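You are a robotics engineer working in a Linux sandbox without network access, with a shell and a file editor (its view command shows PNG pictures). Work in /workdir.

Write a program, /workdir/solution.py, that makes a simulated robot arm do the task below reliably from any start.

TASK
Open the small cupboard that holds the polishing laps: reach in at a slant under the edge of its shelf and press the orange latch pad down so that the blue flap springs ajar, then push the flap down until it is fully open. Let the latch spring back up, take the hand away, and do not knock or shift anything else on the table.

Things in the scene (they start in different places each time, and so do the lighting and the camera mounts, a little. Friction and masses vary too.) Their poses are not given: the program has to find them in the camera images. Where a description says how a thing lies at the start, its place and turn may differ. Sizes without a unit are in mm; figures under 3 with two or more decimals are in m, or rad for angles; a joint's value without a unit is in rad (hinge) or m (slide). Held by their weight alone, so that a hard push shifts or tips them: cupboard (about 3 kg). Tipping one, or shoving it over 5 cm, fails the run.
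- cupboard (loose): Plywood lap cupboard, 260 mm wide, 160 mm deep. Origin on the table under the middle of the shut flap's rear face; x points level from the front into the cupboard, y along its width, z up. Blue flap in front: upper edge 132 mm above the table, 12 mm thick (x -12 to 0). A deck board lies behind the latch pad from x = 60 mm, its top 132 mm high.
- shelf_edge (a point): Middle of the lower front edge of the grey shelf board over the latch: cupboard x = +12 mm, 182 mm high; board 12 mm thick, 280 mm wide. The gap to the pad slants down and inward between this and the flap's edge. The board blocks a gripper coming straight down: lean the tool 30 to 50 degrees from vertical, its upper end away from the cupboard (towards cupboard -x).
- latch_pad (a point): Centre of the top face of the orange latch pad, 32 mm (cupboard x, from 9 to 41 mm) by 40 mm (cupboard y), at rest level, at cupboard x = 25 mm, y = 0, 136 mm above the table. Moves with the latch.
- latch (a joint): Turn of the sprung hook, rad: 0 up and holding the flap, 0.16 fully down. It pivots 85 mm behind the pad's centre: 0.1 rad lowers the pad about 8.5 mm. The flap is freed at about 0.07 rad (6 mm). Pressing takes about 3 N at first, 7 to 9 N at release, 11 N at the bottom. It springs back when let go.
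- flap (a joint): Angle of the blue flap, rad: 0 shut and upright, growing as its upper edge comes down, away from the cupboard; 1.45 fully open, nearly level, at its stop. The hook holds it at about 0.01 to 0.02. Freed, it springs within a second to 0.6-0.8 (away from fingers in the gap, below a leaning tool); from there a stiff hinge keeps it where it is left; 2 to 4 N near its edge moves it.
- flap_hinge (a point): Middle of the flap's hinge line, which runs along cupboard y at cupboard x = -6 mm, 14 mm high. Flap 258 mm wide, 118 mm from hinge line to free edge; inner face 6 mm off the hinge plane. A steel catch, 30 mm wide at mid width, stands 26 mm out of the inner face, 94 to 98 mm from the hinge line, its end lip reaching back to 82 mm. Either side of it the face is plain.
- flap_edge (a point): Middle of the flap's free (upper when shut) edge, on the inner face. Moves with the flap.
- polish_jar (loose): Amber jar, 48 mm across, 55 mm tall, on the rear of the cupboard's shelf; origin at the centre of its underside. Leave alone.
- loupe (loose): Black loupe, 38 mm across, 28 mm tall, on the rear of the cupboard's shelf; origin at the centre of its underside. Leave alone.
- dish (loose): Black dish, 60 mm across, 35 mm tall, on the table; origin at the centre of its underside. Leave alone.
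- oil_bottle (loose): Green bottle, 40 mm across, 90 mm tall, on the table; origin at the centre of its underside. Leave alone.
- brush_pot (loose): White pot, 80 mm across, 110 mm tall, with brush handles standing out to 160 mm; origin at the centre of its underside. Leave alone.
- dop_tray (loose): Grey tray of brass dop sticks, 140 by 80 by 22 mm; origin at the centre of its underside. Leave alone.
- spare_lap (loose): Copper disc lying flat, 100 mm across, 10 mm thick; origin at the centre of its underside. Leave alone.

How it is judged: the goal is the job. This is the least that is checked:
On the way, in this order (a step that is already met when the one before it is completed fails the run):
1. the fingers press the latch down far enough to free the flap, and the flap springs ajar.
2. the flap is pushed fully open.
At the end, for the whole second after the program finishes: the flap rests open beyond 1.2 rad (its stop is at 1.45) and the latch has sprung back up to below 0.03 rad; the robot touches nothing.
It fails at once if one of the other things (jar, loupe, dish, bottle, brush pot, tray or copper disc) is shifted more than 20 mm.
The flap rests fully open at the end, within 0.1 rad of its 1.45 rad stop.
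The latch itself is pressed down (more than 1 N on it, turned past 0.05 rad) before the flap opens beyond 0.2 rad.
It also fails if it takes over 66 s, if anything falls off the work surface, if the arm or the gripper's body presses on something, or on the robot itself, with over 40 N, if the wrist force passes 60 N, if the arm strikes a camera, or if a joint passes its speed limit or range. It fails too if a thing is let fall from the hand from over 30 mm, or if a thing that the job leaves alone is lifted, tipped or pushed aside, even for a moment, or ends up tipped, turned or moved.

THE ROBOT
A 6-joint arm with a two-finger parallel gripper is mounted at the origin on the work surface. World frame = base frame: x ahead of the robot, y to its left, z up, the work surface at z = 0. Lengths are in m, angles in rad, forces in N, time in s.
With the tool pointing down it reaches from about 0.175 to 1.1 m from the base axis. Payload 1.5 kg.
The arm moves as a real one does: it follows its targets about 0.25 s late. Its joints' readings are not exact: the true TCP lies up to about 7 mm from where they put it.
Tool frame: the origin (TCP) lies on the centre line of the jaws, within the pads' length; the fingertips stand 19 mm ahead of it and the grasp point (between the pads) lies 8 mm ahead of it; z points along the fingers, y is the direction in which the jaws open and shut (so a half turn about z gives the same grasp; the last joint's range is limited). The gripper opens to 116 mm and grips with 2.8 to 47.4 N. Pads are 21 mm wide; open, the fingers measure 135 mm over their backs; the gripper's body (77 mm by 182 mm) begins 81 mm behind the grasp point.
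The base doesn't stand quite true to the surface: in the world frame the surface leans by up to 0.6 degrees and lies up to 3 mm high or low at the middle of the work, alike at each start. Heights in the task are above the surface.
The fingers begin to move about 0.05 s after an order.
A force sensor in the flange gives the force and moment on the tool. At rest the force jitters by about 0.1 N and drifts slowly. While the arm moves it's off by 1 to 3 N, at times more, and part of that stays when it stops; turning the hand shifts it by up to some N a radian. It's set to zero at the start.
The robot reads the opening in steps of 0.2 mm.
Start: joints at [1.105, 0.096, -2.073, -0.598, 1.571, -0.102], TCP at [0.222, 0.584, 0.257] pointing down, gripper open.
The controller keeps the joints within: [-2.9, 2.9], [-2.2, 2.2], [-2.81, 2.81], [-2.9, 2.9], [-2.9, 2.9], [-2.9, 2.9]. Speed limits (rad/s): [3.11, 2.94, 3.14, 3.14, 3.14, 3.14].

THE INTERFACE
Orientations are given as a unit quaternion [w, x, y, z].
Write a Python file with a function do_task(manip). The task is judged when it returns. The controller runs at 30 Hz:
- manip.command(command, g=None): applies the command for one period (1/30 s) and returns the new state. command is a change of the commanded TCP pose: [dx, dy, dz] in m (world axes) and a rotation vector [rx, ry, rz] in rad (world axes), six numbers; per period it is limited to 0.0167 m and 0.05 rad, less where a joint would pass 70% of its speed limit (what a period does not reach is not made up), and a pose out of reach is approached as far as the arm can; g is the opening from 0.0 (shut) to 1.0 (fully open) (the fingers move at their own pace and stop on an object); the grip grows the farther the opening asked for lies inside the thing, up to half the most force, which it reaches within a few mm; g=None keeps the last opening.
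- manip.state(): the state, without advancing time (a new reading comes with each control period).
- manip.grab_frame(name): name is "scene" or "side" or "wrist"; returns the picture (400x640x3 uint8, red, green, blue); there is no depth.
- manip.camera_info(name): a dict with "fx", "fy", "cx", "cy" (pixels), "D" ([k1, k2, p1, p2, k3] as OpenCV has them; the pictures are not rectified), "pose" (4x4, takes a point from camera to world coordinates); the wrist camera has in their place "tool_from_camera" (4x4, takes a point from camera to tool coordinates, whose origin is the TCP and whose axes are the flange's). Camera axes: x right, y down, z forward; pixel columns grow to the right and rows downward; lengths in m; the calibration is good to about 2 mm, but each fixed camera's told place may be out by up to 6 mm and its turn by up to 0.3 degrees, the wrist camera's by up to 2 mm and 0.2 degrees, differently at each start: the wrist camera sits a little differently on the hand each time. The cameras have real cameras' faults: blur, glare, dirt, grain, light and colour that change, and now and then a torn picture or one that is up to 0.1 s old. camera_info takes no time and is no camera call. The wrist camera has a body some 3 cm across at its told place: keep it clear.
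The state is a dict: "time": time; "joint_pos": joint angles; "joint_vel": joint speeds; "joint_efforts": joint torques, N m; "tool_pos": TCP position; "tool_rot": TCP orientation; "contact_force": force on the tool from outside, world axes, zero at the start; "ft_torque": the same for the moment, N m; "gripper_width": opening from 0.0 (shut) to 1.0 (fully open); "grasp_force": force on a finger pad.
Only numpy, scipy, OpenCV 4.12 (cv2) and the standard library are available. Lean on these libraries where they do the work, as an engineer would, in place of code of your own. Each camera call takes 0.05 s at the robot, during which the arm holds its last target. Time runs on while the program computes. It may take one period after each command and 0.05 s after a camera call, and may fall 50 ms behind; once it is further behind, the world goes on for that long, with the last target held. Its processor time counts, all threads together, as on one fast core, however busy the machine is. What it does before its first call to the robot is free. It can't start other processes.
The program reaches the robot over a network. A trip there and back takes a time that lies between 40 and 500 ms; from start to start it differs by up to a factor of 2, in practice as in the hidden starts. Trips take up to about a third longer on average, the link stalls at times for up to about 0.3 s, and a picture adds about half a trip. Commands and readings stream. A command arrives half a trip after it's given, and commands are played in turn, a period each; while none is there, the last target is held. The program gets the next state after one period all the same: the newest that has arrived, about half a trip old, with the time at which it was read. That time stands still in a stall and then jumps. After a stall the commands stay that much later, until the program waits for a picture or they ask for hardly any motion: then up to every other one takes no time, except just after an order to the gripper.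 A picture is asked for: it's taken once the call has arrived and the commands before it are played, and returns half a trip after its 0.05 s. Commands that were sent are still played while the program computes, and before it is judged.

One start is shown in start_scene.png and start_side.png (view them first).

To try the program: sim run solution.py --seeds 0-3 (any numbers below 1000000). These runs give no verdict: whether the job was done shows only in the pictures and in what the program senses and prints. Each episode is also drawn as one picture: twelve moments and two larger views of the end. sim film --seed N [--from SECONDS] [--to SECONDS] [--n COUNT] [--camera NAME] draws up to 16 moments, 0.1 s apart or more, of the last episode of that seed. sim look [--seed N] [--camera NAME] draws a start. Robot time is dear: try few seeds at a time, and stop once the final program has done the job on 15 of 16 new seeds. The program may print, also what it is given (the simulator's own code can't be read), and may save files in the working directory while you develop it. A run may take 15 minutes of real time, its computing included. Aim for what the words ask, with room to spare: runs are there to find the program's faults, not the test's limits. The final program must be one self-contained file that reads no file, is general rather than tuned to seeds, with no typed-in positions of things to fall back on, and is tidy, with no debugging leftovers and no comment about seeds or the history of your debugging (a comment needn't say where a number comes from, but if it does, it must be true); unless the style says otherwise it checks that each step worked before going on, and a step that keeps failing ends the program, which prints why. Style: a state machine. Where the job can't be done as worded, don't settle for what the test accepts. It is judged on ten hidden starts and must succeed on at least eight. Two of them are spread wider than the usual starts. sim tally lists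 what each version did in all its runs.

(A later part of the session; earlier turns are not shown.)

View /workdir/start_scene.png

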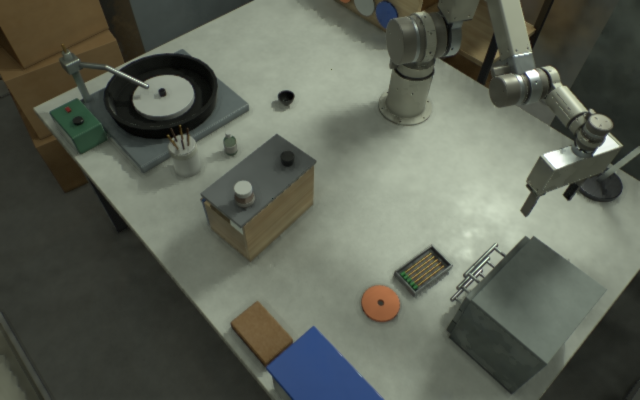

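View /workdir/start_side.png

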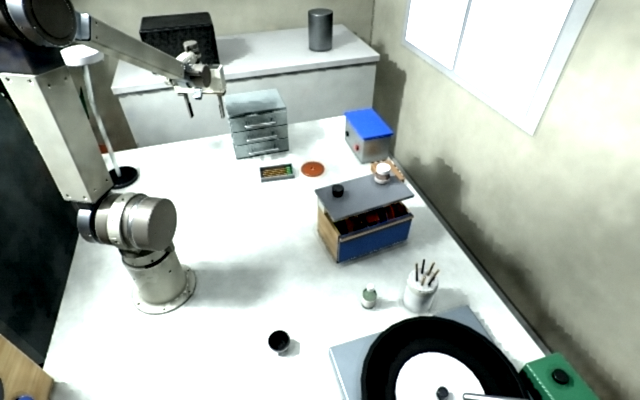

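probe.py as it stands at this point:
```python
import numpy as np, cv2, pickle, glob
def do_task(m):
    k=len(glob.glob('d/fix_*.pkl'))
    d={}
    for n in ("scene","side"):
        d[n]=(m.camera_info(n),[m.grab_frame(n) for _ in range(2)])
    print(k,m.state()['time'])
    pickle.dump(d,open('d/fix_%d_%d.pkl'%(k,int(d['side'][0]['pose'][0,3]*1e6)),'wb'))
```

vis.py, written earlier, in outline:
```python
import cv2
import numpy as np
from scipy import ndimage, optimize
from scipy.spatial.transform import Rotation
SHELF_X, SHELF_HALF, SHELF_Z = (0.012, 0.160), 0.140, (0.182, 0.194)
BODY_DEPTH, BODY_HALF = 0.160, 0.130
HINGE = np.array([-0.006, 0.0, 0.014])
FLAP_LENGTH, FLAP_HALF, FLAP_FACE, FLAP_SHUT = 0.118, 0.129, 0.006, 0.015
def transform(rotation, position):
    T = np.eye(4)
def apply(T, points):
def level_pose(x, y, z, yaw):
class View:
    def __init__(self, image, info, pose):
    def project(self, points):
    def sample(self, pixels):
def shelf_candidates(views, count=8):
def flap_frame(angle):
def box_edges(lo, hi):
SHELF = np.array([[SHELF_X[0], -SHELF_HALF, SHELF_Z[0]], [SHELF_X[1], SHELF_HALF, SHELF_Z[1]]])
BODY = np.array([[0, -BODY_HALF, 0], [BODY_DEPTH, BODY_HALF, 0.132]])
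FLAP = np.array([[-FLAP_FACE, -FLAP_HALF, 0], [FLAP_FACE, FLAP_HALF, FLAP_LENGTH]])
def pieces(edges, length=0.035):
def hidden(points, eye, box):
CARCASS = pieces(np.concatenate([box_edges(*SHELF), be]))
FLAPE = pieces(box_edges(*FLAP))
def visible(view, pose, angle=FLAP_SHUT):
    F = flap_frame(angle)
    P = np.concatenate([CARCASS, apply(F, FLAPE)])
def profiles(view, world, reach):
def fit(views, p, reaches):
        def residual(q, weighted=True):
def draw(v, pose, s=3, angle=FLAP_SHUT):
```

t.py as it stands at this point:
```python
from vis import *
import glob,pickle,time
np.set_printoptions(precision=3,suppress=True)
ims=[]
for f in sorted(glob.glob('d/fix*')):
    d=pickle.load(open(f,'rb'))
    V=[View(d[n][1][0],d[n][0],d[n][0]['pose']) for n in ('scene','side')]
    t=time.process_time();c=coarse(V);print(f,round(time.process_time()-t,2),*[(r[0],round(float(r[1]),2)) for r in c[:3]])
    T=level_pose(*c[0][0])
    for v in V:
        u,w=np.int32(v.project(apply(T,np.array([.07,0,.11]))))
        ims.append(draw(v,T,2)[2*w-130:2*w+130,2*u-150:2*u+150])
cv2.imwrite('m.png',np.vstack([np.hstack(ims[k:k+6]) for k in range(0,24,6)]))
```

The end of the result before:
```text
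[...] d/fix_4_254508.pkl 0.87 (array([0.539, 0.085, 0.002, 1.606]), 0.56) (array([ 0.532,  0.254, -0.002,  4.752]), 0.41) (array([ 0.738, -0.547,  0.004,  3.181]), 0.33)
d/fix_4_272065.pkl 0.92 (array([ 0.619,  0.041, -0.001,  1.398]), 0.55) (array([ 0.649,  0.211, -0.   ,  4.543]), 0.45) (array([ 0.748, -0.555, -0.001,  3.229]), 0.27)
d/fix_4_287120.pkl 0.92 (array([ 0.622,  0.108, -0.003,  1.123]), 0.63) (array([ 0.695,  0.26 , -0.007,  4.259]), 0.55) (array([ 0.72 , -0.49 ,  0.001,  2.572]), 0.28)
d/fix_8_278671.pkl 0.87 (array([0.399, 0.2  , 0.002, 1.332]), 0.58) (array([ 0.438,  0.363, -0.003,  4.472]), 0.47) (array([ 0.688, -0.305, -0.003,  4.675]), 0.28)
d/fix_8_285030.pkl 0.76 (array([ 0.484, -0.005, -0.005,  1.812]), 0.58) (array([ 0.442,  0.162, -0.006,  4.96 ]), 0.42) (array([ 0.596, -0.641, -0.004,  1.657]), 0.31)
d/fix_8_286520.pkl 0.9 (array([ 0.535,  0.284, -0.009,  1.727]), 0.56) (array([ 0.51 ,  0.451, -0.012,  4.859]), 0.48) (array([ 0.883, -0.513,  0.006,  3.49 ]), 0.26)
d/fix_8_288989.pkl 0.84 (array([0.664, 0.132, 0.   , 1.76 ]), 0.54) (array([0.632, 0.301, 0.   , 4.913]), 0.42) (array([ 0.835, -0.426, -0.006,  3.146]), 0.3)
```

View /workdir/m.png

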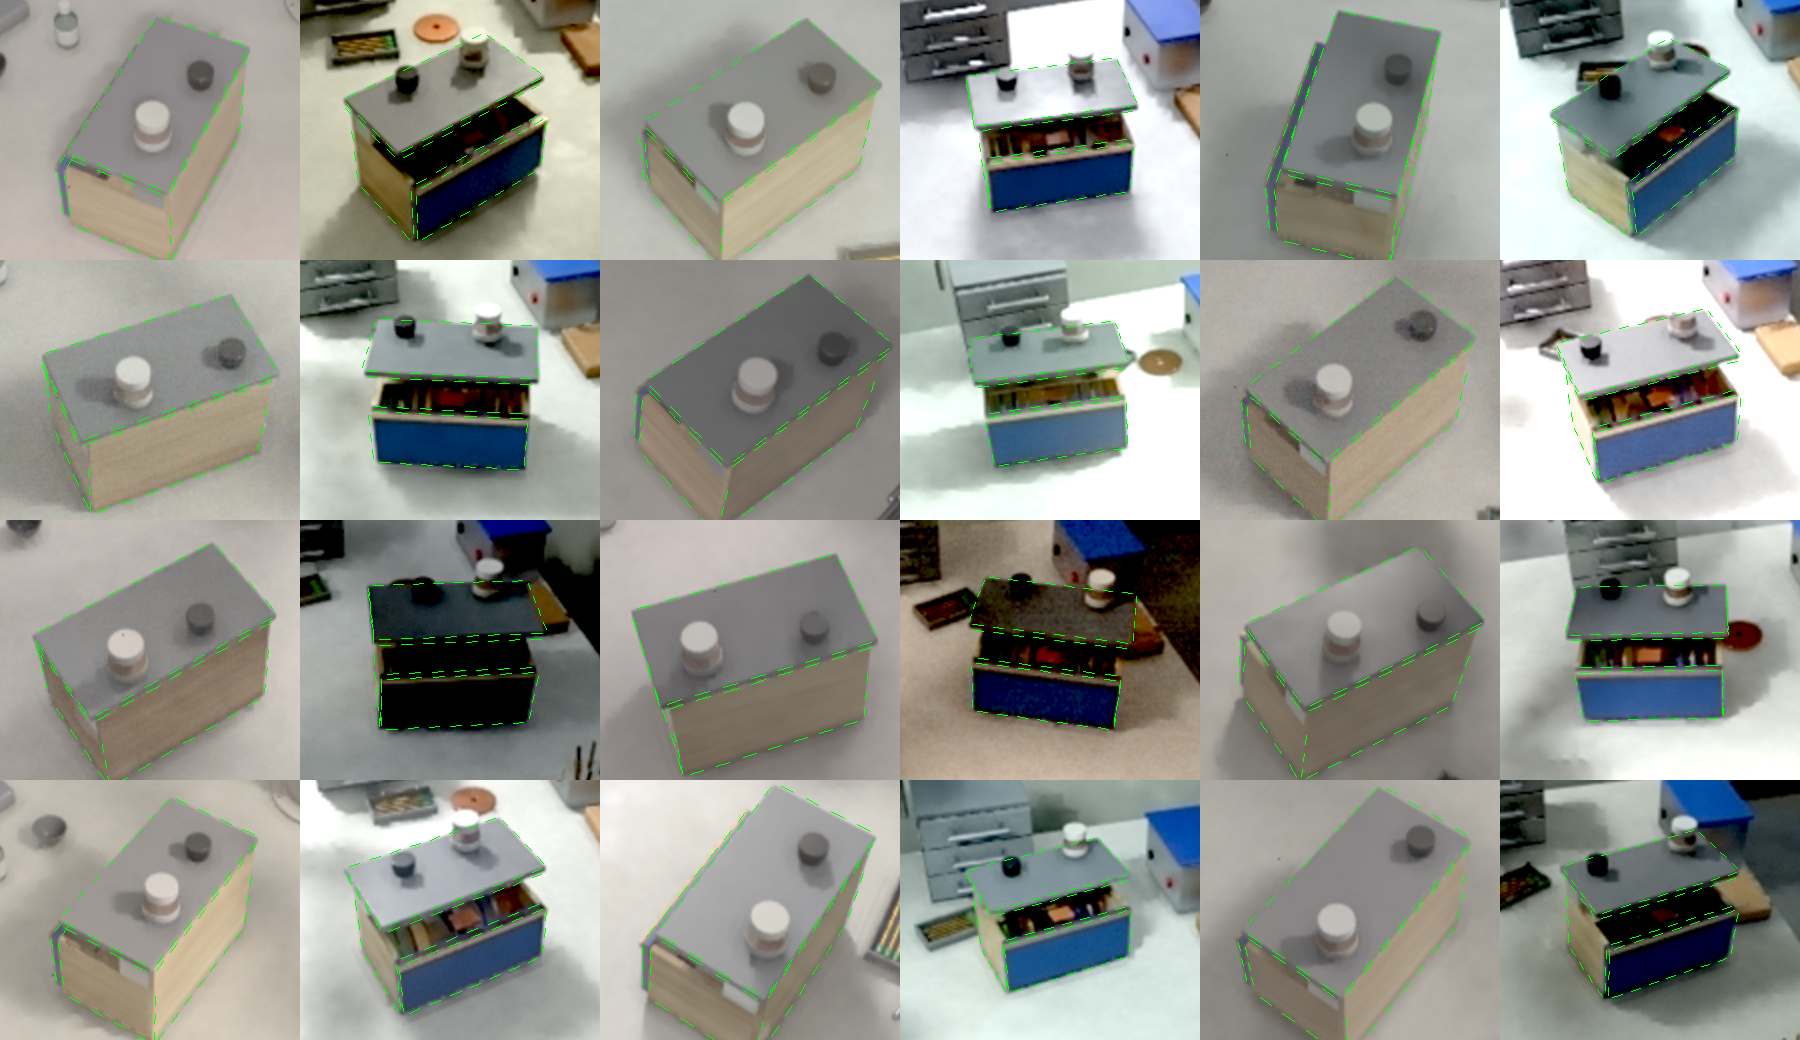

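```bash
cd /workdir; cat > mot.py <<'E'

import pickle
def tool_pose(s):
    return transform(Rotation.from_quat(s["tool_rot"], scalar_first=True), s["tool_pos"])
def lean_pose(tip, lean):
    R = Rotation.from_euler("y", np.pi - lean)
    return transform(R, tip - R.apply([0, 0, 0.019]))
LOG=[]
class Arm:
    def __init__(self, m):
        self.m = m; self.target = tool_pose(m.state())
    def step(self, d, g=None):
        s=self.m.command(d, g); LOG.append((self.target.copy(),s)); return s
    def move(self, goal, speed=0.25, turn=0.8, g=None):
        d = np.r_[goal[:3, 3] - self.target[:3, 3], Rotation.from_matrix(goal[:3, :3] @ self.target[:3, :3].T).as_rotvec()]
        n = int(30 * 1.57 * max(np.linalg.norm(d[:3]) / speed, np.linalg.norm(d[3:]) / turn)) + 4
        self.target = goal
        for f in np.diff(0.5 - 0.5 * np.cos(np.linspace(0, np.pi, n + 1))):
            self.step(d * f, g)
    def wait(self, t):
        for _ in range(int(t*30)): s=self.step(np.zeros(6))
        return s
E
cat vis.py mot.py > probe.py; cat >> probe.py <<'E'
def do_task(m):
    np.set_printoptions(precision=4,suppress=True)
    V=[View(m.grab_frame(n),m.camera_info(n),m.camera_info(n)['pose']) for n in ('scene','side')]
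    p=coarse(V)[0][0]; C=level_pose(*p); print(p)
    a=Arm(m); up=a.target.copy(); up[2,3]=.40; a.move(up,g=0)
    L=np.radians(47); ax=np.array([np.sin(L),0,-np.cos(L)]); tip=np.array([.028,0,.148])
    out=[]
    a.move(C@lean_pose(np.array([-.12,0,.33]),L))
    for back in (.14,.08,.05):
        a.move(C@lean_pose(tip-back*ax,L),.15); a.wait(1.0)
        im=[m.grab_frame('wrist') for _ in range(2)]; s=m.state()
        print(s['time'],s['joint_pos'],s['tool_pos']-a.target[:3,3],Rotation.from_matrix(tool_pose(s)[:3,:3]@a.target[:3,:3].T).as_rotvec(),s['contact_force'])
        out.append((im,s))
    pickle.dump((p,m.camera_info('wrist'),out,LOG),open('d/w_%d.pkl'%(p[0]*1000),'wb'))
E
sim run probe.py --seeds 1,4,6,7; ls d pics
```

```text
seed 1: ran (14.85 s, 0.52 s of it while the program computed)
  peaks (forces smoothed over 0.04 s; joint_speed as a share of its limit): {'wrist_N': 0.7, 'joint_speed': 0.18}
  printed:
    [ 0.5201  0.0941 -0.0087  2.0961]
    9.3083 [-0.2845  0.1992 -1.8954  0.1351  2.0985  0.5768] [0.0002 0.0004 0.0008] [-0.0014 -0.0007  0.0001] [-7.9831  1.5089  1.3411]
    11.55 [-0.236   0.1961 -2.0057  0.0046  2.1277  0.6219] [0.0002 0.0004 0.0008] [-0.0014 -0.0007  0.0001] [-7.276   1.4461  1.1324]
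    13.4917 [-0.2101  0.201  -2.0566 -0.0646  2.143   0.6467] [0.0002 0.0004 0.0008] [-0.0014 -0.0007  0.0001] [-7.8231  1.5463  1.3996]
seed 4: ran (15.87 s, 0.46 s of it while the program computed)
  peaks (forces smoothed over 0.04 s; joint_speed as a share of its limit): {'wrist_N': 1.02, 'joint_speed': 0.39}
  printed:
    [ 0.6218  0.1082 -0.0029  1.1231]
    10.5333 [ 0.5942  0.4081 -2.4714 -2.2595  1.7417 -2.8633] [-0.1502  0.3869  0.0004] [ 0.2945  0.1776 -0.5681] [ 6.1723 -0.7678  1.384 ]
    12.675 [ 0.643   0.5681 -2.3627 -2.315   1.7018 -2.8345] [-0.1502  0.3869  0.0004] [ 0.2946  0.1778 -0.5682] [ 6.727  -0.4483  1.0267]
    14.5167 [ 0.6643  0.6397 -2.305  -2.3304  1.6844 -2.8221] [-0.1502  0.3869  0.0004] [ 0.2946  0.1778 -0.5682] [ 6.3003 -0.542   1.3068]
seed 6: ran (16.75 s, 0.81 s of it while the program computed)
  peaks (forces smoothed over 0.04 s; joint_speed as a share of its limit): {'wrist_N': 0.75, 'joint_speed': 0.17}
  printed:
    [ 0.6187  0.0415 -0.0009  1.3972]
    11.0083 [-0.4468  0.1165 -2.1117 -0.3763  2.3506  1.1813] [0.0002 0.0004 0.0008] [-0.0015  0.0004  0.0001] [-3.0773 -7.0718 -2.9479]
    13.3417 [-0.3763  0.1866 -2.1688 -0.5724  2.3678  1.2784] [0.0002 0.0004 0.0008] [-0.0015  0.0004  0.0001] [-2.4597 -7.7042 -3.2008]
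    15.3667 [-0.3404  0.2312 -2.1896 -0.6741  2.3748  1.3289] [0.0002 0.0004 0.0008] [-0.0015  0.0004  0.0001] [-2.798  -7.2465 -2.8601]
seed 7: ran (15.55 s, 0.48 s of it while the program computed)
  peaks (forces smoothed over 0.04 s; joint_speed as a share of its limit): {'wrist_N': 0.72, 'joint_speed': 0.22}
  printed:
    [ 0.4221  0.2719 -0.0027  1.4508]
    10.1917 [-0.1036 -0.311  -2.6238 -0.7593  2.3894  1.5947] [0.0002 0.0004 0.0008] [-0.0016  0.0003  0.0001] [-5.7328 -5.0036 -2.1263]
    12.3917 [ 0.0079 -0.0747 -2.6464 -1.1363  2.3809  1.7567] [0.0003 0.0004 0.0009] [-0.0015  0.0002  0.0001] [-5.1911 -5.3083 -2.417 ]
    14.2083 [ 0.0618  0.0582 -2.6398 -1.318   2.3721  1.8336] [0.0002 0.0004 0.0008] [-0.0015  0.0003  0.0001] [-5.6159 -5.237  -2.5263]
seed 1 drawn, picture: /workdir/pics/film_17_1.png
seed 4 drawn, picture: /workdir/pics/film_17_4.png
seed 6 drawn, picture: /workdir/pics/film_17_6.png
seed 7 drawn, picture: /workdir/pics/film_17_7.png
4 run
d:
cams.pkl
fix_0_251454.pkl
fix_0_267763.pkl
fix_0_271480.pkl
fix_0_271908.pkl
fix_4_253475.pkl
fix_4_254508.pkl
fix_4_272065.pkl
fix_4_287120.pkl
fix_8_278671.pkl
fix_8_285030.pkl
fix_8_286520.pkl
fix_8_288989.pkl
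w_422.pkl
w_520.pkl
w_618.pkl
w_621.pkl

pics:
film_17_1.png
film_17_4.png
film_17_6.png
film_17_7.png
look_1.png
look_10.png
look_11.png
look_12.png
look_13.png
look_14.png
look_15.png
look_16.png
look_17.png
look_18.png
look_19.png
look_2.png
look_3.png
look_4.png
look_5.png
look_6.png
look_7.png
look_8.png
look_9.png
```

```bash
cd /workdir; cat > k.py <<'E'
from vis import *
import glob,pickle
np.set_printoptions(precision=4,suppress=True,linewidth=150)
S=[];ims=[]
for f in sorted(glob.glob('d/w_*')):
    p,ci,out,LOG=pickle.load(open(f,'rb')); S+=[s for _,s in LOG[::5]]
    if '621' not in f: ims.append(np.hstack([o[0][0][:,:,::-1] for o in out]))
cv2.imwrite('m.png',np.vstack(ims))
Q=np.array([s['joint_pos'] for s in S]);P=np.array([s['tool_pos'] for s in S]);R=Rotation.from_quat([s['tool_rot'] for s in S],scalar_first=True)
def fk(x,Q,sg):
    r=Rotation.identity(len(Q));p=np.zeros((len(Q),3))
    for i,a in enumerate('zyyyzy'):
        r=r*Rotation.from_euler(a,sg[i]*Q[:,i]); p=p+r.apply(x[3*i:3*i+3])
    return p,r
import itertools
for axes in ['zyyyzy','zyyyxy','zyyyzx','zyyyxz']:
  for sg in itertools.product([1,-1],repeat=5):
    r=Rotation.identity(len(Q))
    for i,a in enumerate(axes): r=r*Rotation.from_euler(a,((1,)+sg)[i]*Q[:,i])
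    E=r.inv()*R; e=(E*E[0].inv()).magnitude().max()
    if e<.1:
        print(axes,sg,e,E[0].as_matrix())
        r=Rotation.identity(len(Q));A=[]
        for i,a in enumerate(axes): r=r*Rotation.from_euler(a,((1,)+sg)[i]*Q[:,i]);A.append(r.as_matrix())
        A=np.concatenate(A,2).reshape(-1,18);x=np.linalg.lstsq(A,P.ravel(),rcond=1e-6)[0];print(x.reshape(6,3),abs(A@x-P.ravel()).max())
E
python3 k.py
```

View /workdir/m.png

View /workdir/pics/film_17_7.png

```text
zyyyzy (1, -1, 1, 1, -1) 8.61764809304556e-16 [[ 0. -1.  0.]
 [ 0.  0. -1.]
 [ 1.  0.  0.]]
[[ 0.      0.016   0.287 ]
 [-0.      0.016   0.4728]
 [ 0.      0.016   0.4937]
 [-0.      0.016   0.0843]
 [-0.     -0.1112  0.0843]
 [-0.     -0.1112  0.    ]] 9.71445146547012e-16
```

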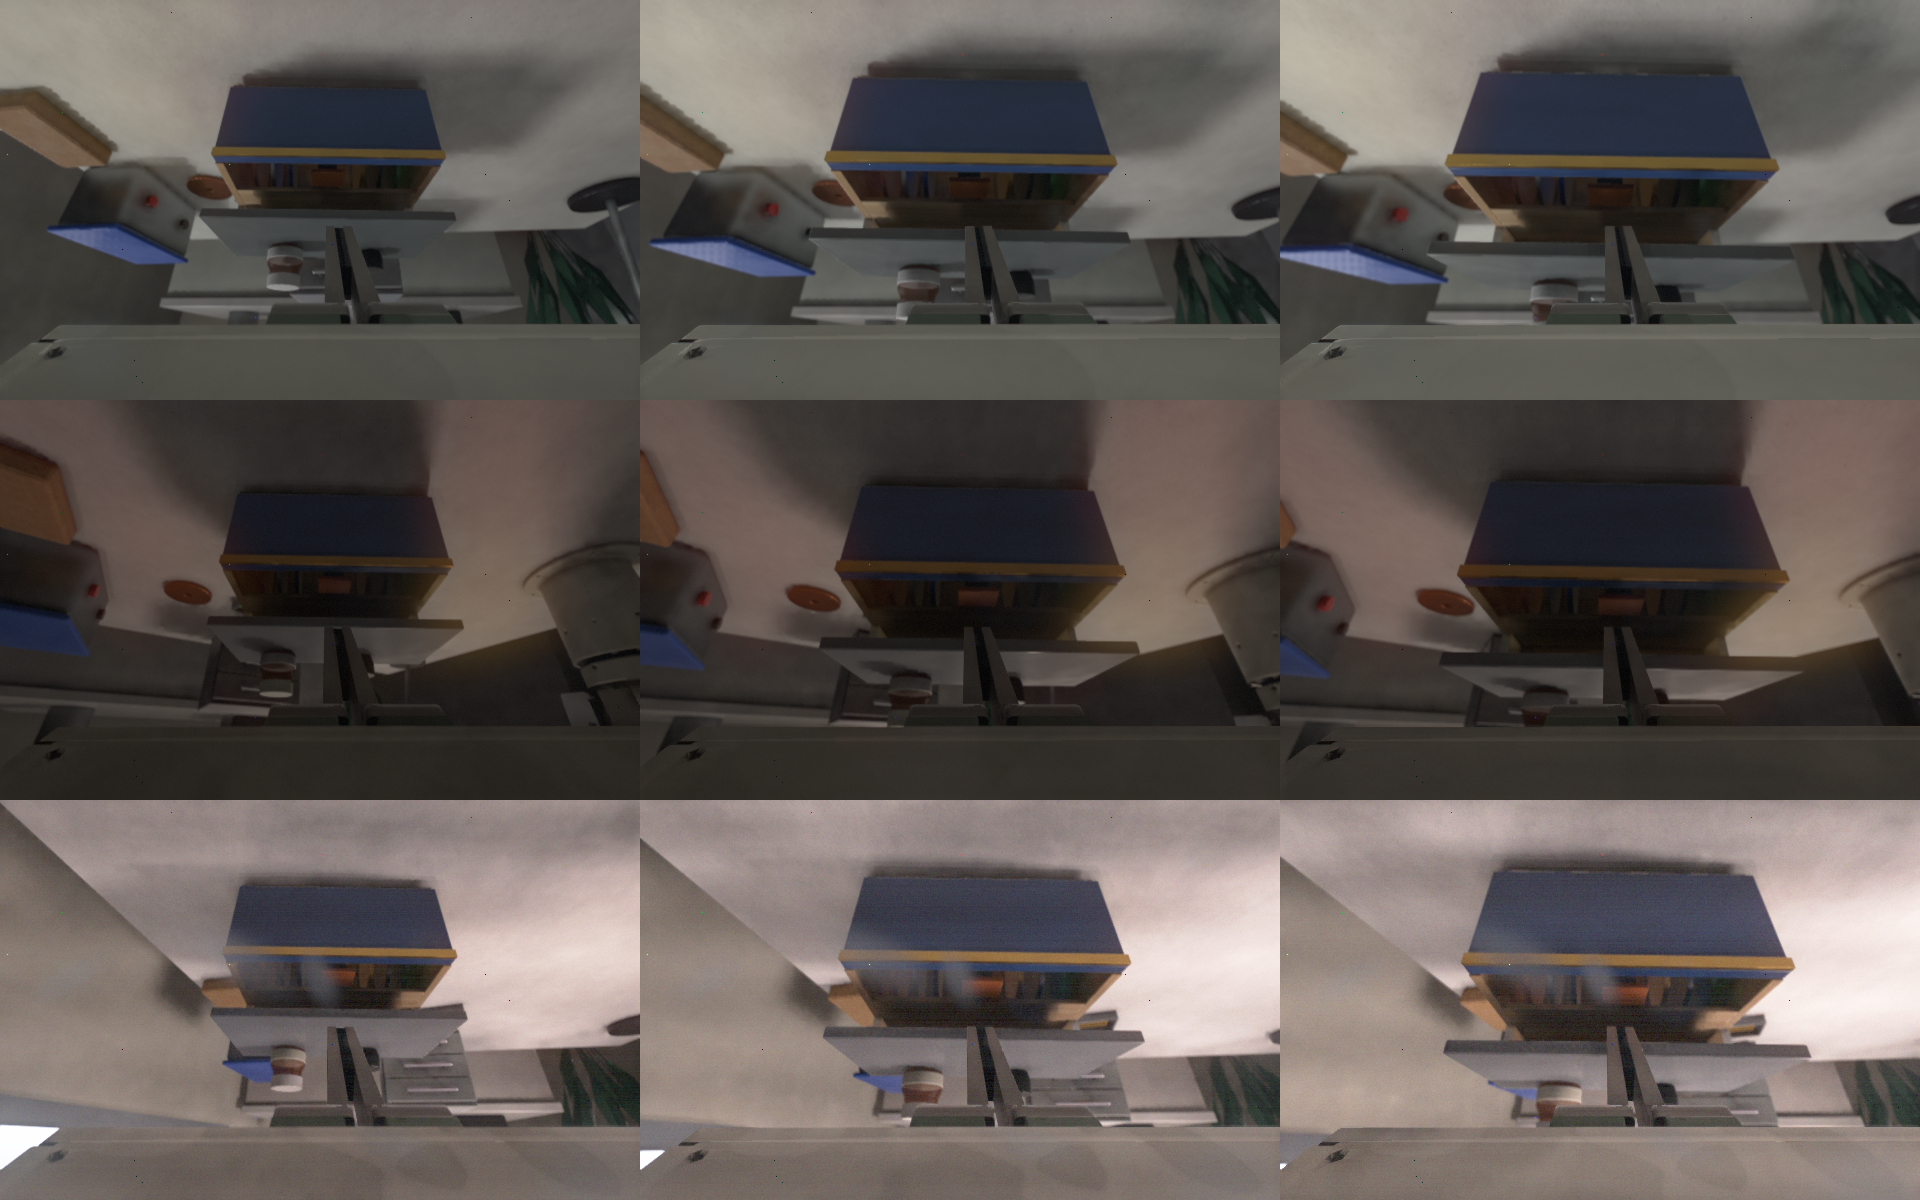

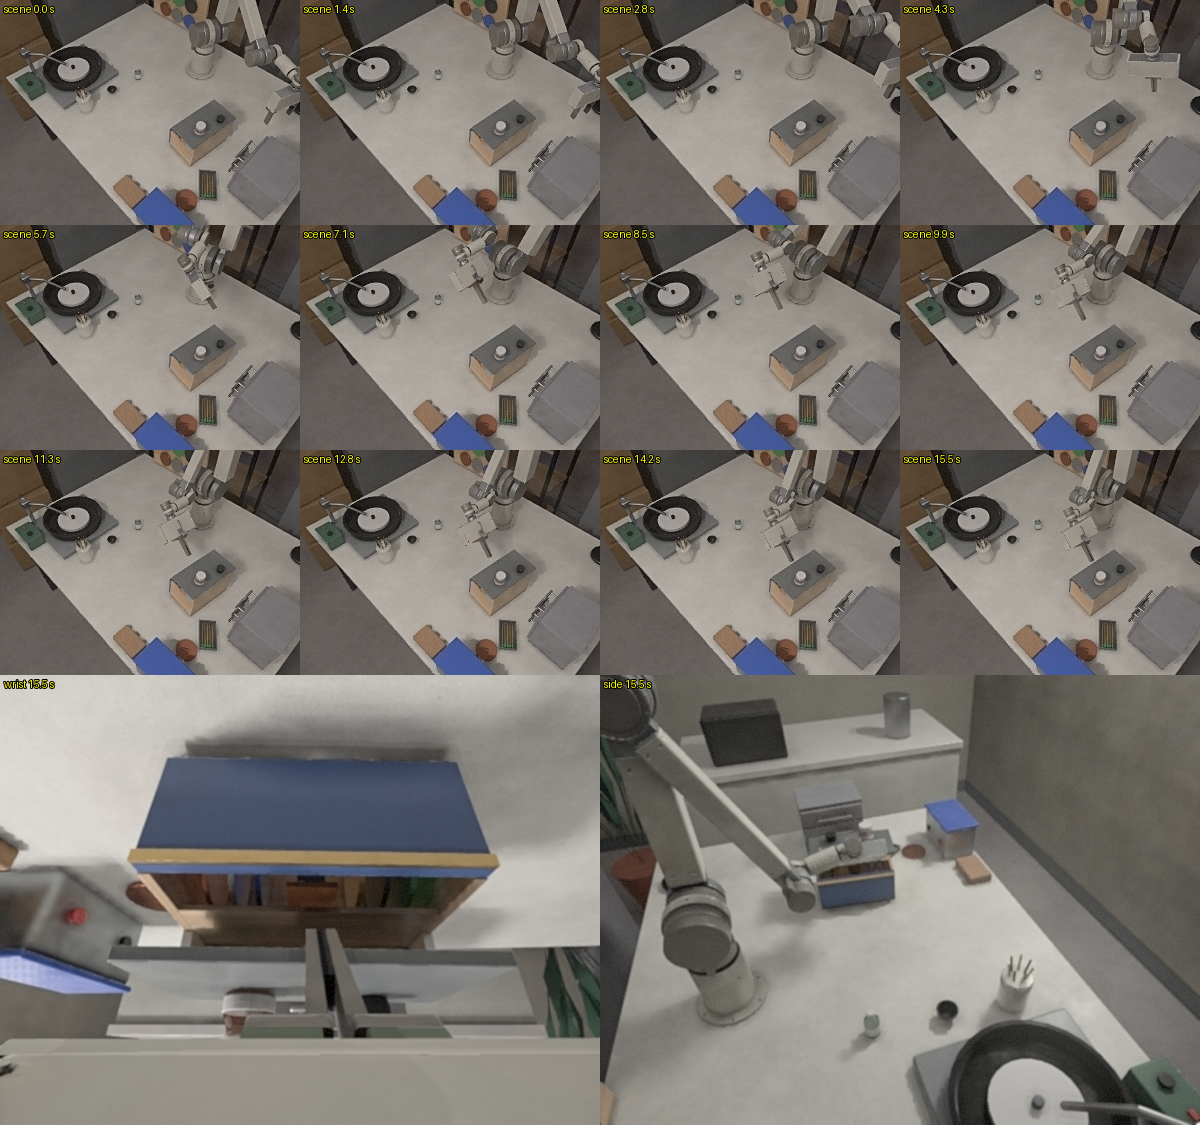

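```bash
cd /workdir; cat > k.py <<'E'
from vis import *
exec(open('mot.py').read())
import glob
np.set_printoptions(precision=2,suppress=True,linewidth=170)
def ik(T):
    w=T[:3,3]-.2224*T[:3,2]
    q1=np.arctan2(w[1],w[0])-np.arcsin(min(1,.064/np.hypot(w[0],w[1])))
    R1=Rotation.from_euler('z',q1)
    E=np.array([[0,-1,0],[0,0,-1],[1,0,0.]])
    a,b,c=(R1.inv()*Rotation.from_matrix(T[:3,:3]@E.T)).as_euler('YZY')
    u=R1.inv().apply(w)-[0,0,.287]-.1686*np.array([np.sin(a),0,np.cos(a)])
    q3=-np.arccos(np.clip((u[0]**2+u[2]**2-.4728**2-.4937**2)/(2*.4728*.4937),-1,1))
    q2=np.arctan2(u[0],u[2])-np.arctan2(.4937*np.sin(-q3),.4728+.4937*np.cos(q3))
    return np.array([q1,q2,q3,a-q2+q3,b,-c,u[0],u[2]+.287])
if __name__=='__main__':
  p,ci,out,LOG=pickle.load(open('d/w_422.pkl','rb'))
  print(ik(tool_pose(out[0][1])),out[0][1]['joint_pos'])
  L=np.radians(47); ax=np.array([np.sin(L),0,-np.cos(L)]); tip=np.array([.028,0,.148])
  for x in (.35,.40,.45,.72):
   for y in (-.05,.15,.33):
    for yaw in (.9,1.1,1.4,2.25):
      C=level_pose(x,y,0,yaw)
      print(x,y,yaw,ik(C@lean_pose(tip-.06*ax,L)),ik(C@lean_pose(tip,L))[2:3],ik(C@lean_pose(np.array([-.1,.06,.03]),0))[[2,5]])
E
python3 k.py
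cat > t.py <<'E'
from vis import *
exec(open('mot.py').read())
np.set_printoptions(precision=4,suppress=True)
ims=[]
for f in (520,618,422):
    p,ci,out,LOG=pickle.load(open(f'd/w_{f}.pkl','rb'));print(p)
    for im,s in out:
        v=View(im[0],ci,tool_pose(s)@ci['tool_from_camera'])
        q,sc=fit([v],p,(12,8,4,3));print(q-p,sc)
    ims.append(draw(v,level_pose(*q),4)[200:1200,500:2200])
cv2.imwrite('m.png',np.vstack(ims[:2]))
E
python3 t.py
```

View /workdir/m.png

```text
[-0.1  -0.31 -2.62 -0.76  2.39  1.59  0.22  0.4 ] [-0.1  -0.31 -2.62 -0.76  2.39  1.59]
0.35 -0.05 0.9 [-0.93 -0.62 -2.78 -0.32  2.36  1.2   0.14  0.4 ] [-2.85] [-2.98  1.63]
0.35 -0.05 1.1 [-0.89 -0.49 -2.67 -0.2   2.3   0.99  0.18  0.42] [-2.76] [-2.94  1.39]
0.35 -0.05 1.4 [-0.81 -0.32 -2.52 -0.06  2.2   0.74  0.25  0.44] [-2.62] [-2.87  1.06]
0.35 -0.05 2.25 [-0.53 -0.03 -2.22  0.17  1.83  0.25  0.39  0.47] [-2.34] [-2.67  0.31]
0.35 0.15 0.9 [-0.28 -0.32 -3.01 -1.51  2.32  2.11  0.06  0.29] [-2.9] [-2.96  2.42]
0.35 0.15 1.1 [-0.33 -0.55 -2.94 -0.98  2.38  1.78  0.09  0.33] [-2.9] [-2.96  2.14]
0.35 0.15 1.4 [-0.33 -0.51 -2.78 -0.54  2.38  1.35  0.15  0.38] [-2.83] [-2.93  1.73]
0.35 0.15 2.25 [-0.14 -0.13 -2.35  0.01  2.1   0.57  0.33  0.46] [-2.45] [-2.74  0.81]
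0.35 0.33 0.9 [ 0.44  0.35 -2.79 -2.34  1.9   2.82  0.16  0.24] [-2.67] [-2.72  2.95]
0.35 0.33 1.1 [ 0.33  0.27 -2.79 -2.15  2.1   2.56  0.17  0.25] [-2.67] [-2.74  2.68]
0.35 0.33 1.4 [ 0.23  0.07 -2.76 -1.66  2.31  2.13  0.19  0.29] [-2.67] [-2.74  2.29]
0.35 0.33 2.25 [ 0.24 -0.03 -2.35 -0.32  2.29  0.97  0.35  0.42] [-2.42] [-2.62  1.27]
0.4 -0.05 0.9 [-0.81 -0.39 -2.74 -0.63  2.38  1.37  0.17  0.38] [-2.77] [-2.87  1.73]
0.4 -0.05 1.1 [-0.78 -0.32 -2.62 -0.41  2.34  1.13  0.22  0.41] [-2.69] [-2.84  1.49]
0.4 -0.05 1.4 [-0.72 -0.2  -2.46 -0.18  2.24  0.83  0.29  0.44] [-2.55] [-2.77  1.16]
0.4 -0.05 2.25 [-0.48  0.07 -2.12  0.16  1.87  0.29  0.43  0.47] [-2.24] [-2.57  0.37]
0.4 0.15 0.9 [-0.23 -0.03 -2.9  -1.73  2.29  2.17  0.12  0.28] [-2.8] [-2.86  2.39]
0.4 0.15 1.1 [-0.27 -0.22 -2.84 -1.26  2.37  1.85  0.14  0.32] [-2.79] [-2.86  2.12]
0.4 0.15 1.4 [-0.28 -0.29 -2.7  -0.72  2.38  1.41  0.2   0.37] [-2.72] [-2.82  1.73]
0.4 0.15 2.25 [-0.12 -0.01 -2.25 -0.    2.1   0.58  0.38  0.46] [-2.35] [-2.63  0.82]
0.4 0.33 0.9 [ 0.38  0.35 -2.71 -2.24  1.95  2.77  0.2   0.24] [-2.59] [-2.65  2.87]
0.4 0.33 1.1 [ 0.29  0.28 -2.7  -2.05  2.13  2.52  0.21  0.25] [-2.59] [-2.66  2.61]
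0.4 0.33 1.4 [ 0.2   0.13 -2.66 -1.59  2.32  2.09  0.23  0.29] [-2.59] [-2.66  2.22]
0.4 0.33 2.25 [ 0.22  0.06 -2.25 -0.29  2.28  0.94  0.4   0.43] [-2.32] [-2.52  1.23]
0.45 -0.05 0.9 [-0.71 -0.19 -2.67 -0.87  2.39  1.51  0.21  0.36] [-2.68] [-2.77  1.8 ]
0.45 -0.05 1.1 [-0.7  -0.18 -2.56 -0.58  2.36  1.24  0.26  0.39] [-2.61] [-2.74  1.56]
0.45 -0.05 1.4 [-0.65 -0.09 -2.39 -0.27  2.27  0.91  0.33  0.43] [-2.47] [-2.67  1.23]
0.45 -0.05 2.25 [-0.44  0.16 -2.02  0.16  1.89  0.32  0.48  0.47] [-2.14] [-2.46  0.42]
0.45 0.15 0.9 [-0.2   0.1  -2.78 -1.77  2.28  2.22  0.17  0.28] [-2.69] [-2.76  2.37]
0.45 0.15 1.1 [-0.24 -0.03 -2.74 -1.38  2.36  1.91  0.19  0.31] [-2.68] [-2.75  2.11]
0.45 0.15 1.4 [-0.25 -0.12 -2.6  -0.82  2.39  1.46  0.25  0.37] [-2.62] [-2.72  1.74]
0.45 0.15 2.25 [-0.11  0.09 -2.14 -0.01  2.11  0.59  0.43  0.46] [-2.24] [-2.52  0.83]
0.45 0.33 0.9 [ 0.33  0.37 -2.62 -2.15  1.98  2.73  0.25  0.24] [-2.51] [-2.57  2.8 ]
0.45 0.33 1.1 [ 0.25  0.31 -2.61 -1.96  2.15  2.48  0.25  0.26] [-2.51] [-2.58  2.55]
0.45 0.33 1.4 [ 0.18  0.19 -2.56 -1.53  2.33  2.06  0.28  0.3 ] [-2.49] [-2.57  2.17]
0.45 0.33 2.25 [ 0.2   0.16 -2.14 -0.26  2.28  0.92  0.44  0.43] [-2.21] [-2.42  1.2 ]
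0.72 -0.05 0.9 [-0.42  0.41 -2.13 -1.23  2.36  1.92  0.47  0.31] [-2.09] [-2.18  1.99]
0.72 -0.05 1.1 [-0.43  0.39 -2.05 -0.91  2.39  1.63  0.5   0.35] [-2.04] [-2.15  1.76]
0.72 -0.05 1.4 [-0.42  0.41 -1.87 -0.45  2.36  1.21  0.56  0.4 ] [-1.91] [-2.09  1.43]
0.72 -0.05 2.25 [-0.31  0.65 -1.34  0.32  1.99  0.42  0.74  0.47] [-1.48] [-1.85  0.59]
0.72 0.15 0.9 [-0.11  0.48 -2.17 -1.6   2.24  2.32  0.45  0.27] [-2.09] [-2.18  2.31]
0.72 0.15 1.1 [-0.14  0.45 -2.12 -1.34  2.33  2.04  0.47  0.3 ] [-2.07] [-2.16  2.08]
0.72 0.15 1.4 [-0.15  0.41 -2.   -0.87  2.39  1.6   0.52  0.35] [-2.] [-2.11  1.74]
0.72 0.15 2.25 [-0.08  0.59 -1.45  0.16  2.13  0.63  0.7   0.45] [-1.57] [-1.89  0.85]
0.72 0.33 0.9 [ 0.19  0.58 -2.07 -1.76  2.07  2.61  0.49  0.25] [-1.96] [-2.04  2.59]
0.72 0.33 1.1 [ 0.15  0.56 -2.04 -1.58  2.21  2.38  0.51  0.26] [-1.95] [-2.04  2.35]
0.72 0.33 1.4 [ 0.11  0.52 -1.96 -1.2   2.35  1.97  0.54  0.31] [-1.91] [-2.02  2.01]
0.72 0.33 2.25 [ 0.14  0.62 -1.44  0.01  2.25  0.85  0.71  0.44] [-1.53] [-1.81  1.09]
[ 0.5201  0.0941 -0.0087  2.0961]
[-0.0062 -0.0013  0.0033 -0.0374] 0.5972201687500266
[-0.0064 -0.0024  0.0035 -0.0398] 0.5410201075173187
[-0.0074 -0.0032  0.0036 -0.0492] 0.5073611574434841
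[ 0.6187  0.0415 -0.0009  1.3972]
[-0.0099 -0.0014 -0.0054 -0.0299] 0.5441396878425683
[-0.0111 -0.0015 -0.0055 -0.0369] 0.46290287482291187
[-0.0109 -0.002  -0.0053 -0.0319] 0.4264312767091122
[ 0.4221  0.2719 -0.0027  1.4508]
[ 0.0022 -0.002  -0.0048 -0.0292] 0.5641881686286468
[ 0.002  -0.003  -0.0045 -0.0282] 0.46448594022650547
[ 0.0016 -0.0036 -0.0042 -0.0307] 0.4576187295788726
```

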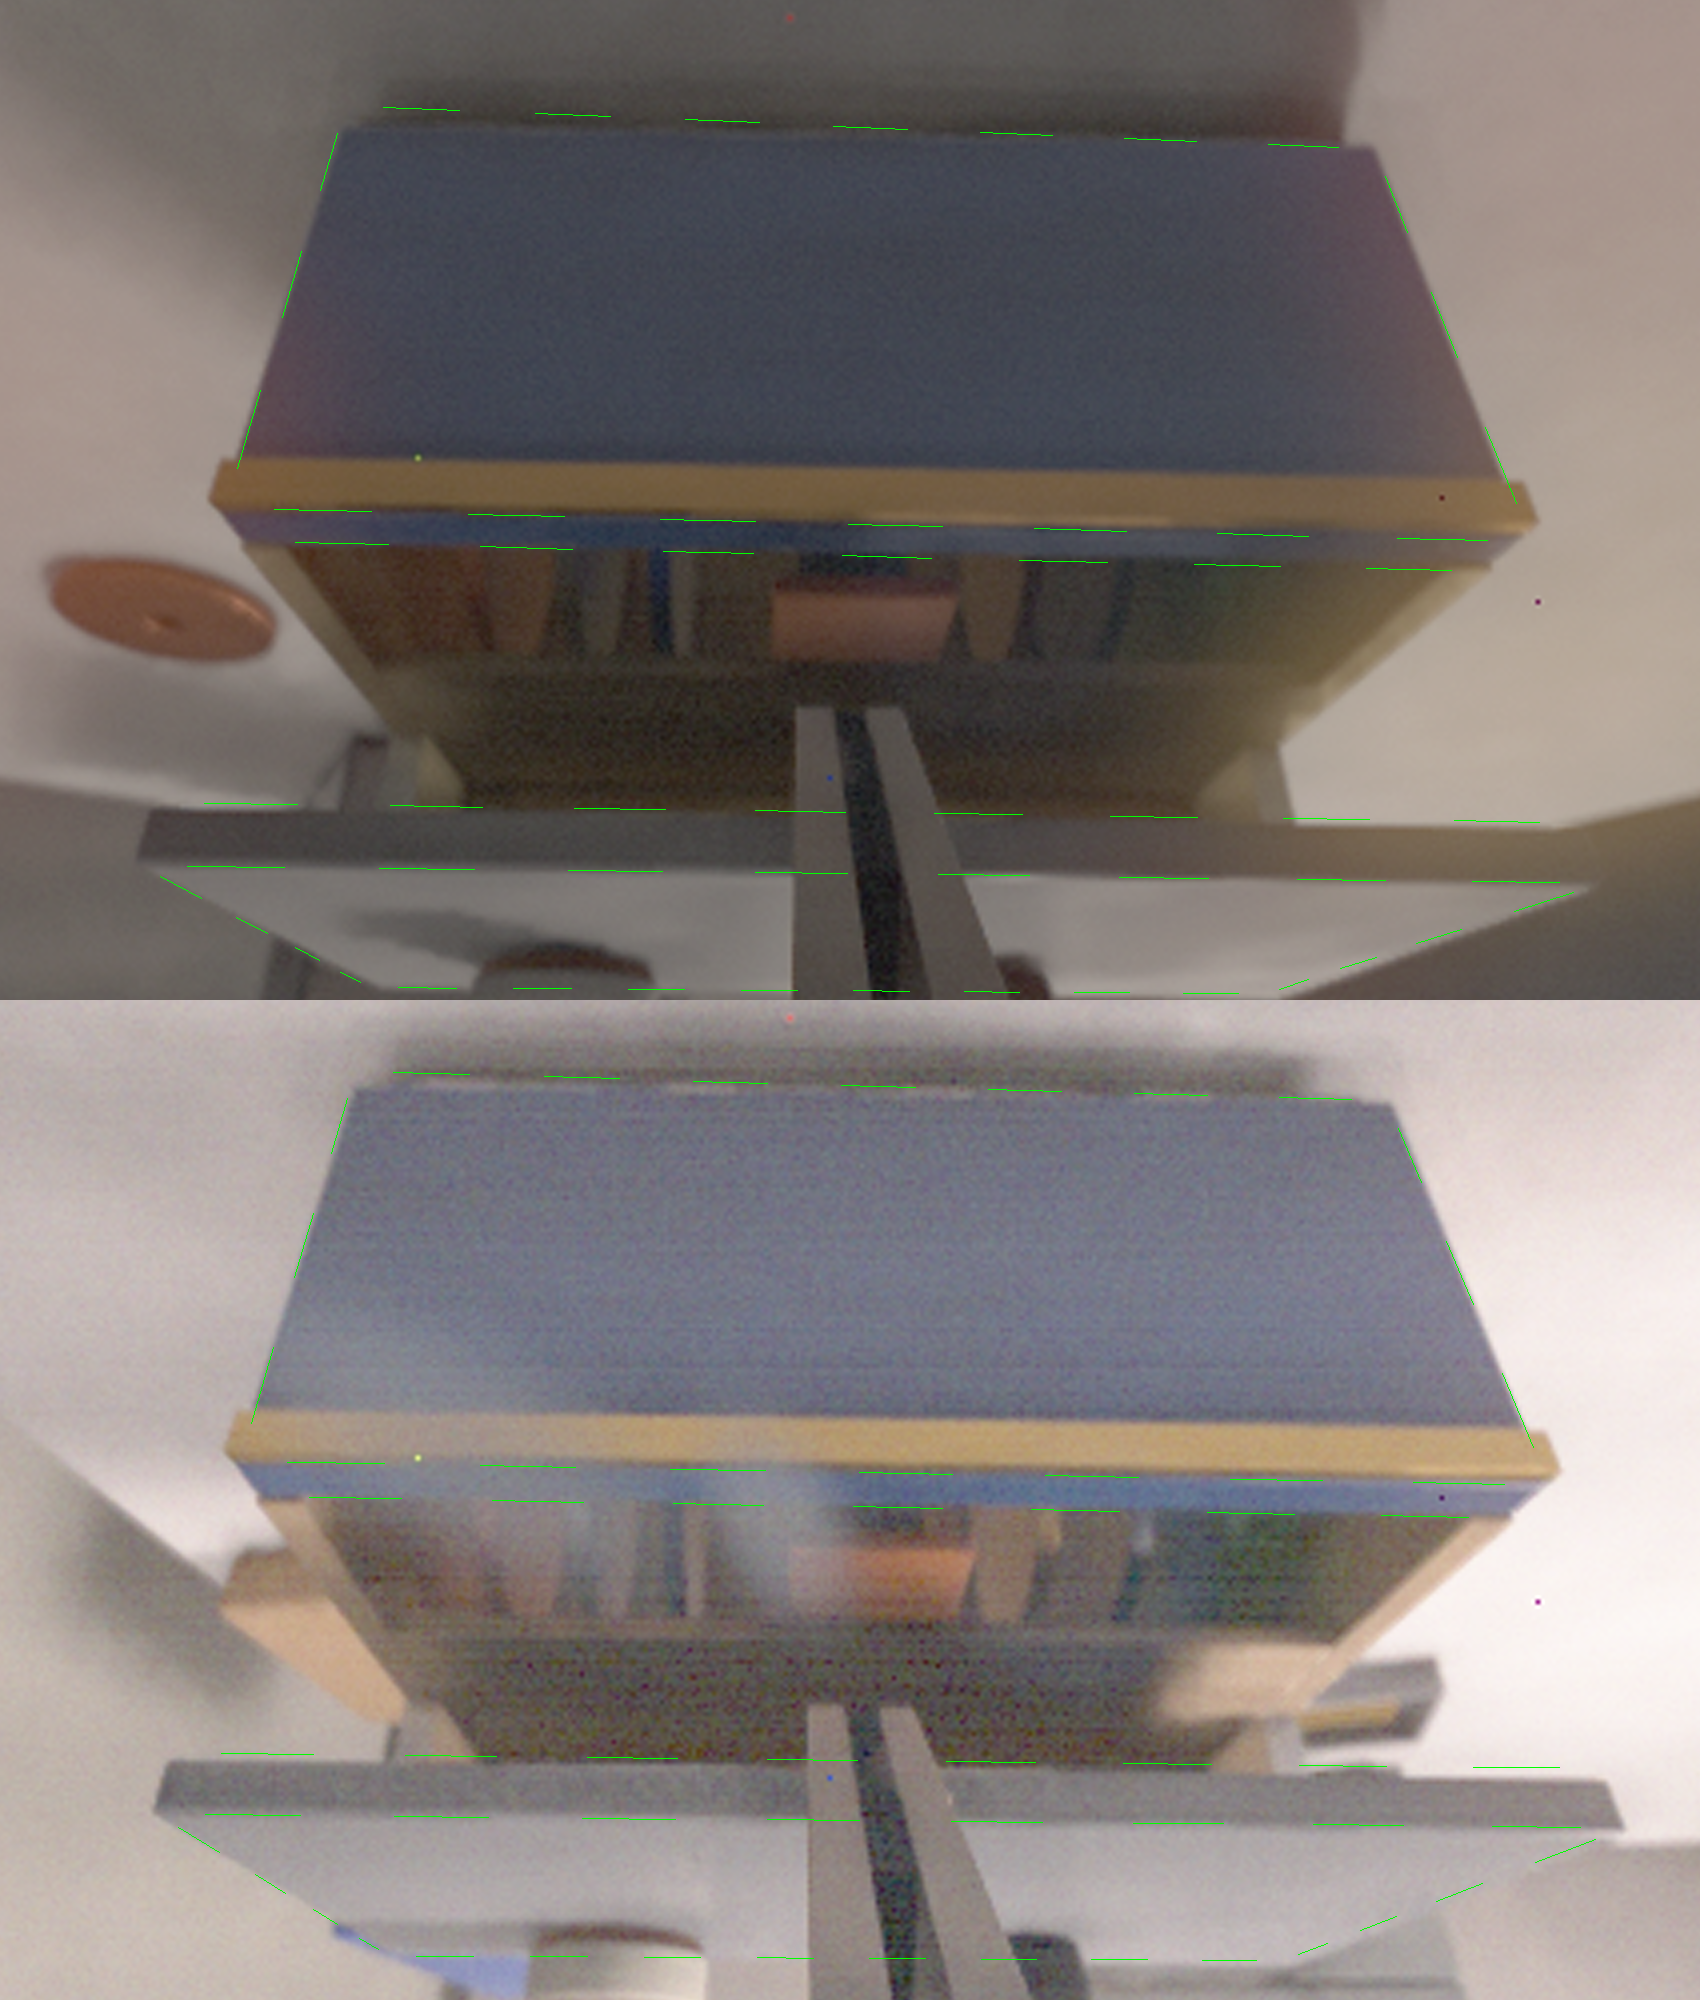

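```bash
cd /workdir; cat > t.py <<'E'
from vis import *
exec(open('mot.py').read())
np.set_printoptions(precision=4,suppress=True,linewidth=170)
# hand-picked corners on the two close-ups
pts={618:[(151,808),(136,859),(1594,887),None,(244,542),(1492,566),(341,127),(1374,146),(221,460),(1522,481),(208,498),(1538,521),(773,594),(956,598),(773,656),(944,660)],
422:[(168,760),(154,811),(1622,830),(1604,780),(259,498),(1510,518),(355,87),(1390,103),(237,412),(1544,432),(224,449),(1560,472),(790,548),(972,551),None,(961,617)]}
D={}
for f in pts:
    p,ci,out,LOG=pickle.load(open(f'd/w_{f}.pkl','rb'));im,s=out[2]
    D[f]=(View(im[0],ci,tool_pose(s)@ci['tool_from_camera']),level_pose(*p))
def model(m):
    r0,tx,t0,tx1,t1,th=m;F=flap_frame(.015)
    fl=lambda *a:apply(F,np.array(a))
    return np.array([(.012,-.14,.182),(.012,-.14,.194),(.012,.14,.194),(.012,.14,.182),fl(.006,-.129,.118),fl(.006,.129,.118),fl(-.006,-.129,r0),fl(-.006,.129,r0),fl(tx,-th,t0),fl(tx,th,t0),fl(tx,-th,t1),fl(tx,th,t1),(.009,-.02,.136),(.009,.02,.136),(.041,-.02,.136),(.041,.02,.136)])
def res(x):
    r=[]
    for k,f in enumerate(pts):
        v,C=D[f];q=x[6+6*k:12+6*k];T=C@transform(Rotation.from_rotvec(q[3:]),q[:3])
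        px=v.project(apply(T,model(x[:6])))
        r+=[px[i]-((np.array(u)+[500,200]+.5)/4-.5) for i,u in enumerate(pts[f]) if u]
    return np.ravel(r)
o=optimize.least_squares(res,np.r_[0,-.012,.108,0,.118,.129,np.zeros(12)]);print(o.x.reshape(3,6));print(o.fun.reshape(-1,2).T.round(1))
print(ci['tool_from_camera'])
v=View(im[0],ci,ci['tool_from_camera']);print((v.project(np.array([[.0105,-.0095,.019],[.0105,.0095,.019]]))+.5)*4-[500,200])
E
python3 t.py
```

```text
[[ 0.0029 -0.0093  0.1075 -2.6781  0.1168  0.1297]
 [ 0.0015  0.0062  0.0032  0.0107  0.0012 -0.0164]
 [-0.0038  0.0096 -0.0049  0.0103  0.0005 -0.0125]]
[[ 0.8  0.1  1.4 -0.1 -0.7 -0.3  0.4 -0.1 -0.   0.  -0.1 -0.2  0.8 -0.5 -1.7  0.7 -0.2  0.6 -0.4  0.   0.1 -0.6  0.6 -0.1  0.   0.1  0.  -0.3  1.1 -2. ]
 [-1.9  0.7 -1.1  0.8  0.2 -0.7  0.  -0.2  0.4  0.1  0.2  0.4  0.2  0.7  0.4 -1.8  0.5  0.7 -1.8  0.4  0.2 -0.3  0.3 -0.2 -0.   0.2 -0.4  0.7  0.7  1.1]]
[[-0.0002 -0.9659 -0.259   0.0782]
 [ 1.     -0.0002  0.0001 -0.0138]
 [-0.0002 -0.259   0.9659 -0.1595]
 [ 0.      0.      0.      1.    ]]
[[804.1802 708.0806]
 [911.5997 708.0532]]
```

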